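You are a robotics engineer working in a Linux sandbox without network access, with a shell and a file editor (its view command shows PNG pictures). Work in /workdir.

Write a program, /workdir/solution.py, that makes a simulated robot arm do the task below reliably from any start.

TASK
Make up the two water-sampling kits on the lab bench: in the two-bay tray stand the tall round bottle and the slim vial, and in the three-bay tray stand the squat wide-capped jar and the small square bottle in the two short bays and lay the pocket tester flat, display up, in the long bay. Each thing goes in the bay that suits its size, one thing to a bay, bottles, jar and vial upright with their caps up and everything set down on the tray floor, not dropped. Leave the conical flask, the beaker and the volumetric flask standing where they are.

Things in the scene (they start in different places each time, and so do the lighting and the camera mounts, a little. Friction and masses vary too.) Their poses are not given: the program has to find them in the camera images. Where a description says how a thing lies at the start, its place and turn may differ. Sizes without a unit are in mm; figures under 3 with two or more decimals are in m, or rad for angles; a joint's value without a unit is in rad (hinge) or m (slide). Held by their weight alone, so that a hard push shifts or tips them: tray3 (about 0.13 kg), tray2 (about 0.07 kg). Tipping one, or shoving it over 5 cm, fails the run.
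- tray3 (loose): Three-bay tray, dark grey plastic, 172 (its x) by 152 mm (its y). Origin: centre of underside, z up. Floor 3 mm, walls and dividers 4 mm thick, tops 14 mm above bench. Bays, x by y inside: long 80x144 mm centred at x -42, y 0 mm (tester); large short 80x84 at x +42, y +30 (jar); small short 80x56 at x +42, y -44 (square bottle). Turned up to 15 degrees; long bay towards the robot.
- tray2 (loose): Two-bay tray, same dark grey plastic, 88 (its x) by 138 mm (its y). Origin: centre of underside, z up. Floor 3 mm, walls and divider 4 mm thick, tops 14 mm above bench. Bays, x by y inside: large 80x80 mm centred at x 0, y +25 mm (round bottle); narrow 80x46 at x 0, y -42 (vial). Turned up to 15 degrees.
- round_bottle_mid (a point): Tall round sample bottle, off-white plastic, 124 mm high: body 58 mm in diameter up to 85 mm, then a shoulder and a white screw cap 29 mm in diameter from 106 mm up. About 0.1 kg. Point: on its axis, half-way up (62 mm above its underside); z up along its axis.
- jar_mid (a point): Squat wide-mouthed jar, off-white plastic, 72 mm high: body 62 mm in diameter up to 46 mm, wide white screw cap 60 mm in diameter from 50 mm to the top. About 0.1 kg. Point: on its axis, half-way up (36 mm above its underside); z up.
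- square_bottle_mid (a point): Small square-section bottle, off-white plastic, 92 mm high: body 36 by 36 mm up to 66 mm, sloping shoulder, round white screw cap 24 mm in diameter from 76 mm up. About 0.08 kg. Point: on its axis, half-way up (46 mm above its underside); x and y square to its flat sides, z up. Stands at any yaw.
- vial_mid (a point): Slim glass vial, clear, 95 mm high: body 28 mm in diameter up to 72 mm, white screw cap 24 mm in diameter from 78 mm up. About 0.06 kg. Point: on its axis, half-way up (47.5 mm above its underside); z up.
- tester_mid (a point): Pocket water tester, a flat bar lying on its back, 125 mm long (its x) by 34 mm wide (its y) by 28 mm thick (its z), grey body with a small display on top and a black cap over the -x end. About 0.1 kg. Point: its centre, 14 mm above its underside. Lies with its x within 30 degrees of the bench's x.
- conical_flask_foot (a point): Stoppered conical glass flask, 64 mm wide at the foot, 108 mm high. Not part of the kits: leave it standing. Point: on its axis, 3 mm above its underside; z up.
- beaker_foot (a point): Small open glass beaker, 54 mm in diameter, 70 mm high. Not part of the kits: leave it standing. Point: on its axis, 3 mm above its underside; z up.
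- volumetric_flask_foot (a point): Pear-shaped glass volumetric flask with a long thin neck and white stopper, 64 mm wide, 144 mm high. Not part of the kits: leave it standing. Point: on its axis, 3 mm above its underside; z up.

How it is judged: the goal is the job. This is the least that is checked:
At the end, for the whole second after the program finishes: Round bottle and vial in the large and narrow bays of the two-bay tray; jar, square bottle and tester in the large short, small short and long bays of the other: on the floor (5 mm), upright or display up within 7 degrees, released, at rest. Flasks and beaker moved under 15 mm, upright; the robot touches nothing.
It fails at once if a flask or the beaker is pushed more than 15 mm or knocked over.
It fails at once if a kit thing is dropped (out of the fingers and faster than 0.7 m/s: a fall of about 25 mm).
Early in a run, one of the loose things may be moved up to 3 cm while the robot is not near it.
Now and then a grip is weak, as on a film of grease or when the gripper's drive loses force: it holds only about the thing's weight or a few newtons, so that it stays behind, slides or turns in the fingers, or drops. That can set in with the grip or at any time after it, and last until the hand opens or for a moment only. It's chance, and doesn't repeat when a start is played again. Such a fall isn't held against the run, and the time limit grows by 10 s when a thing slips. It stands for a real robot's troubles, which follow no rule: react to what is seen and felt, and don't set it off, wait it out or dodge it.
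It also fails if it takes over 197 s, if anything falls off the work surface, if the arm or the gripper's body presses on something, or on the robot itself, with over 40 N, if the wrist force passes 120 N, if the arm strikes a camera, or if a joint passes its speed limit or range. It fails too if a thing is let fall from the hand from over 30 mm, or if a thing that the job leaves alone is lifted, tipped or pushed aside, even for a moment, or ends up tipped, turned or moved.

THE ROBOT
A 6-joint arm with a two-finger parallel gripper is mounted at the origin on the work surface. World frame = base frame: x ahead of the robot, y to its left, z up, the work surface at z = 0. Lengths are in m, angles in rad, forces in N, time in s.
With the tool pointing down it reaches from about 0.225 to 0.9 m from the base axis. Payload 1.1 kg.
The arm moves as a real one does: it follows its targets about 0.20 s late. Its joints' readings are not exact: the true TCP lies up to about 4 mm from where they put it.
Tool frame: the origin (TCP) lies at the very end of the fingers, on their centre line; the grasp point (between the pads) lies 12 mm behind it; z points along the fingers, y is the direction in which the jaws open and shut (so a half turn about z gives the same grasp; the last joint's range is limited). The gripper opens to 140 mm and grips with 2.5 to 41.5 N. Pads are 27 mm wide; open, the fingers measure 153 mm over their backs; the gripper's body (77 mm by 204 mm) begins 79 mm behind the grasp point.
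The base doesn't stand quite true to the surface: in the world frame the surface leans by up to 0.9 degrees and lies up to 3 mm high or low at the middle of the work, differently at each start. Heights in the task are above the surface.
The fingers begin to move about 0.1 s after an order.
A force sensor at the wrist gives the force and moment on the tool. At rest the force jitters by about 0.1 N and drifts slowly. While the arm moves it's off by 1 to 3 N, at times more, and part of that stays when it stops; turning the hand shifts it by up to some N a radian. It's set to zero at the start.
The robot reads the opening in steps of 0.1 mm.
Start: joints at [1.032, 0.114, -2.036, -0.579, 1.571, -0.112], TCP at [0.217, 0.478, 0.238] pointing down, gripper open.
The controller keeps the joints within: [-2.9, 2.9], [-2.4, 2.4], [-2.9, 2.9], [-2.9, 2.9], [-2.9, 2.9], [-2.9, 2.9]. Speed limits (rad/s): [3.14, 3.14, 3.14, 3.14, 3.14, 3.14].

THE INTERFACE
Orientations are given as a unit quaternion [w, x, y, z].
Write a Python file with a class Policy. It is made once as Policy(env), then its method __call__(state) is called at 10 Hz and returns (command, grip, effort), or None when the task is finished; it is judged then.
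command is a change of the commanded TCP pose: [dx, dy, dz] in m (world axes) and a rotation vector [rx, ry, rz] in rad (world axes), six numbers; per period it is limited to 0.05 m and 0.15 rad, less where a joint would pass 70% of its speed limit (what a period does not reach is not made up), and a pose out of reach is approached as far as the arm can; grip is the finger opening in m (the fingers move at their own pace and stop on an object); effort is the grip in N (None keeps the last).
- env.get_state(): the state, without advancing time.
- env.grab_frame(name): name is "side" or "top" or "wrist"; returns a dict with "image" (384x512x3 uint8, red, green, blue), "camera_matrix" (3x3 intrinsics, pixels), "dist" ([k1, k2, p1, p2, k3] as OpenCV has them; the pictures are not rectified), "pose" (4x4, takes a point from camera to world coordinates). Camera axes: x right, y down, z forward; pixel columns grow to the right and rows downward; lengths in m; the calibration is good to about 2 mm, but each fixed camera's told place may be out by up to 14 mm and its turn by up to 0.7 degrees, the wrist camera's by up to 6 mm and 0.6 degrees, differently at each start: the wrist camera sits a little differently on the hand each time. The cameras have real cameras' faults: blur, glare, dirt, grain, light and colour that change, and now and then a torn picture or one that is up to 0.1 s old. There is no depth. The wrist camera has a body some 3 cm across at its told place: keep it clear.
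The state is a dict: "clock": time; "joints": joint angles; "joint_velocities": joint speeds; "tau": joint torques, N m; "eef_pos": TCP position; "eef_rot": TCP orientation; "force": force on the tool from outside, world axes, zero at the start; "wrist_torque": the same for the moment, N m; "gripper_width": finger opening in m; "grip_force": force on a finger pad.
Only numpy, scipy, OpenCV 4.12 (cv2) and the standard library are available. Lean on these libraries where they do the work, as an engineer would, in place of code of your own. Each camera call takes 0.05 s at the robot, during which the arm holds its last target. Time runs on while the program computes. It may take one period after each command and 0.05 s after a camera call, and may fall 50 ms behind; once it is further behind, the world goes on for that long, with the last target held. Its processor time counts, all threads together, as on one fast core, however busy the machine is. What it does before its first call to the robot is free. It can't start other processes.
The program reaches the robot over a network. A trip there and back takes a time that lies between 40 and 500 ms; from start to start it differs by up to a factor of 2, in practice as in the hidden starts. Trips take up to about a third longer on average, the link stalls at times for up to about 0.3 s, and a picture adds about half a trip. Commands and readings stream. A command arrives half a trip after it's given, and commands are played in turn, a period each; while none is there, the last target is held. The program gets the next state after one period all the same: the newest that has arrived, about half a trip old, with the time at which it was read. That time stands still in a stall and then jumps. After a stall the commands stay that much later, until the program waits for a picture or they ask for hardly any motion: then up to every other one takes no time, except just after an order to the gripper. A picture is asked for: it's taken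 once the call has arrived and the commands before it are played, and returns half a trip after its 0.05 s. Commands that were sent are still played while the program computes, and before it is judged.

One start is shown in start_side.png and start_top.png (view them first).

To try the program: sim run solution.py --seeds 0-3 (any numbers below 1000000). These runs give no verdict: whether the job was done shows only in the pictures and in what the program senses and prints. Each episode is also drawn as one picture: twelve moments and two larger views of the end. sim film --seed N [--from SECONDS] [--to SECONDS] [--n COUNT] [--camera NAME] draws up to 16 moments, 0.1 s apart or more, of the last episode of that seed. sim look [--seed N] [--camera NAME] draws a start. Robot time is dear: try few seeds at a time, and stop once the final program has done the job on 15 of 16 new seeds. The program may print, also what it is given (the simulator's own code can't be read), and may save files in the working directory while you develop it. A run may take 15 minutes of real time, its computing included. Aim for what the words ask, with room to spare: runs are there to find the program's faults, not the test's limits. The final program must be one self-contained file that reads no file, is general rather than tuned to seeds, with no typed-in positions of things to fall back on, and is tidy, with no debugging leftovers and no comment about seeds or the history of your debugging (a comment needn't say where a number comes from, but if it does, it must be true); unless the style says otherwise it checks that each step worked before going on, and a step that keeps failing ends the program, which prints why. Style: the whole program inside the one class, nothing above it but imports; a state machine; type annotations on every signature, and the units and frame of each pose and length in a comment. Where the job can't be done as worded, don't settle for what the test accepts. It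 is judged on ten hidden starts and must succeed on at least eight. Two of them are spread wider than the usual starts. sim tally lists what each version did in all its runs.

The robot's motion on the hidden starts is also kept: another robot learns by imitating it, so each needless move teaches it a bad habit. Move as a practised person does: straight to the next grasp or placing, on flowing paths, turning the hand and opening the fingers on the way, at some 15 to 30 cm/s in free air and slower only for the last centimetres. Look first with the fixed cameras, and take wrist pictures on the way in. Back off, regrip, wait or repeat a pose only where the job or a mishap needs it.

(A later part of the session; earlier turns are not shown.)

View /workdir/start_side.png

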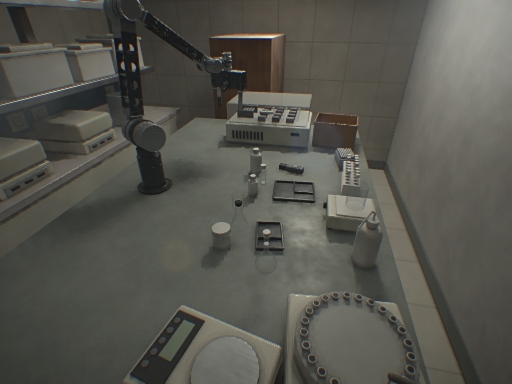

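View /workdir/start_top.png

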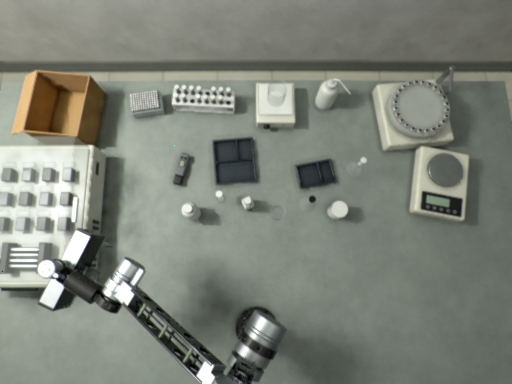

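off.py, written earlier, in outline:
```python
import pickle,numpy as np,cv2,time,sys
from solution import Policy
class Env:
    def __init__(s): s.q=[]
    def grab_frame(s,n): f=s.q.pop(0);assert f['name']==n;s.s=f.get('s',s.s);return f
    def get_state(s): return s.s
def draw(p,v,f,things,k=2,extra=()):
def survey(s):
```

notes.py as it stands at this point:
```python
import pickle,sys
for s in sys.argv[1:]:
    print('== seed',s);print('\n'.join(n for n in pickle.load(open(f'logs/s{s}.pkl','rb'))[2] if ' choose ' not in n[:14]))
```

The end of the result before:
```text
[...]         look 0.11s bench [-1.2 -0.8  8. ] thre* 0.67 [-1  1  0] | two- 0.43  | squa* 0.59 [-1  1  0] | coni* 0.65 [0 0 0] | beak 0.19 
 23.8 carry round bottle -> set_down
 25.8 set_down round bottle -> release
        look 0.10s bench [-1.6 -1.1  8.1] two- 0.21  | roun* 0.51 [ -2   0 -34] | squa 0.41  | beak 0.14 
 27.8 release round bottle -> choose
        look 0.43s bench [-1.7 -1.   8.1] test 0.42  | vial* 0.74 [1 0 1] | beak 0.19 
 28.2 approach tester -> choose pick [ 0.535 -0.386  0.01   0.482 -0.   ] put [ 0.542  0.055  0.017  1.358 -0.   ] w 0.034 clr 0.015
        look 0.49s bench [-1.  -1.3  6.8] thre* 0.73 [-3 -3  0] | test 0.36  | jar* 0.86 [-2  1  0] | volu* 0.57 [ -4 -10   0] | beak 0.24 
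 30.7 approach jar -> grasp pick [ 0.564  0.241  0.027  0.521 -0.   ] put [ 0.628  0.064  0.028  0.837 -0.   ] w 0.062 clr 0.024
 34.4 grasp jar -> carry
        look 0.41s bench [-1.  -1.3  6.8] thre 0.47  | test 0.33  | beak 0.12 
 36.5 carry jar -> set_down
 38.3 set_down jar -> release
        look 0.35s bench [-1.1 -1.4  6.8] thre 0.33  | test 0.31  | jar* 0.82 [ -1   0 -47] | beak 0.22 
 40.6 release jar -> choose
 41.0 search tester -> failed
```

View /workdir/pics/film_38_1.png

```bash
cd /workdir; cat > show.py <<'E'
from off import *
def load(s):
    log,fr,notes=pickle.load(open(f'logs/s{s}.pkl','rb'));return log,fr
def overlay(f,k=1):
    e=Env();e.s=f['s'];p=Policy(e);p.mean=f['mean'];e.q=[f];v=p._view('wrist')
    for n in f['packed']: p.things[n].packed=True
    for n,r in f['rest'].items():
        if r is not None: p.things[n].rest=r
    ex=[]
    if f['holding']:
        from scipy.spatial.transform import Rotation as Ro
        T=np.eye(4);T[:3,:3]=Ro.from_quat(f['s']['eef_rot'],scalar_first=True).as_matrix();T[:3,3]=f['s']['eef_pos'];ex=[(p.things[f['target']],T@f['grip2'])]
    im=draw(p,v,f,[p.things[n] for n in f['found']],k,ex);cv2.putText(im,'%.1f %s %s'%(f['s']['clock'],f['stage'],f['target']),(5,20),0,.6,(255,0,0),2);return im
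if __name__=='__main__':
    for j,s in enumerate(sys.argv[1:]):
        log,fr=load(s);ims=[overlay(f) for f in fr if 'mean' in f];ims+=[ims[0]*0]*(-len(ims)%4)
        cv2.imwrite(f'pics/o{j}.png',np.vstack([np.hstack(ims[i:i+4]) for i in range(0,len(ims),4)])[...,::-1])
E
python3 show.py 1 2
```

View /workdir/pics/o0.png

View /workdir/pics/o1.png

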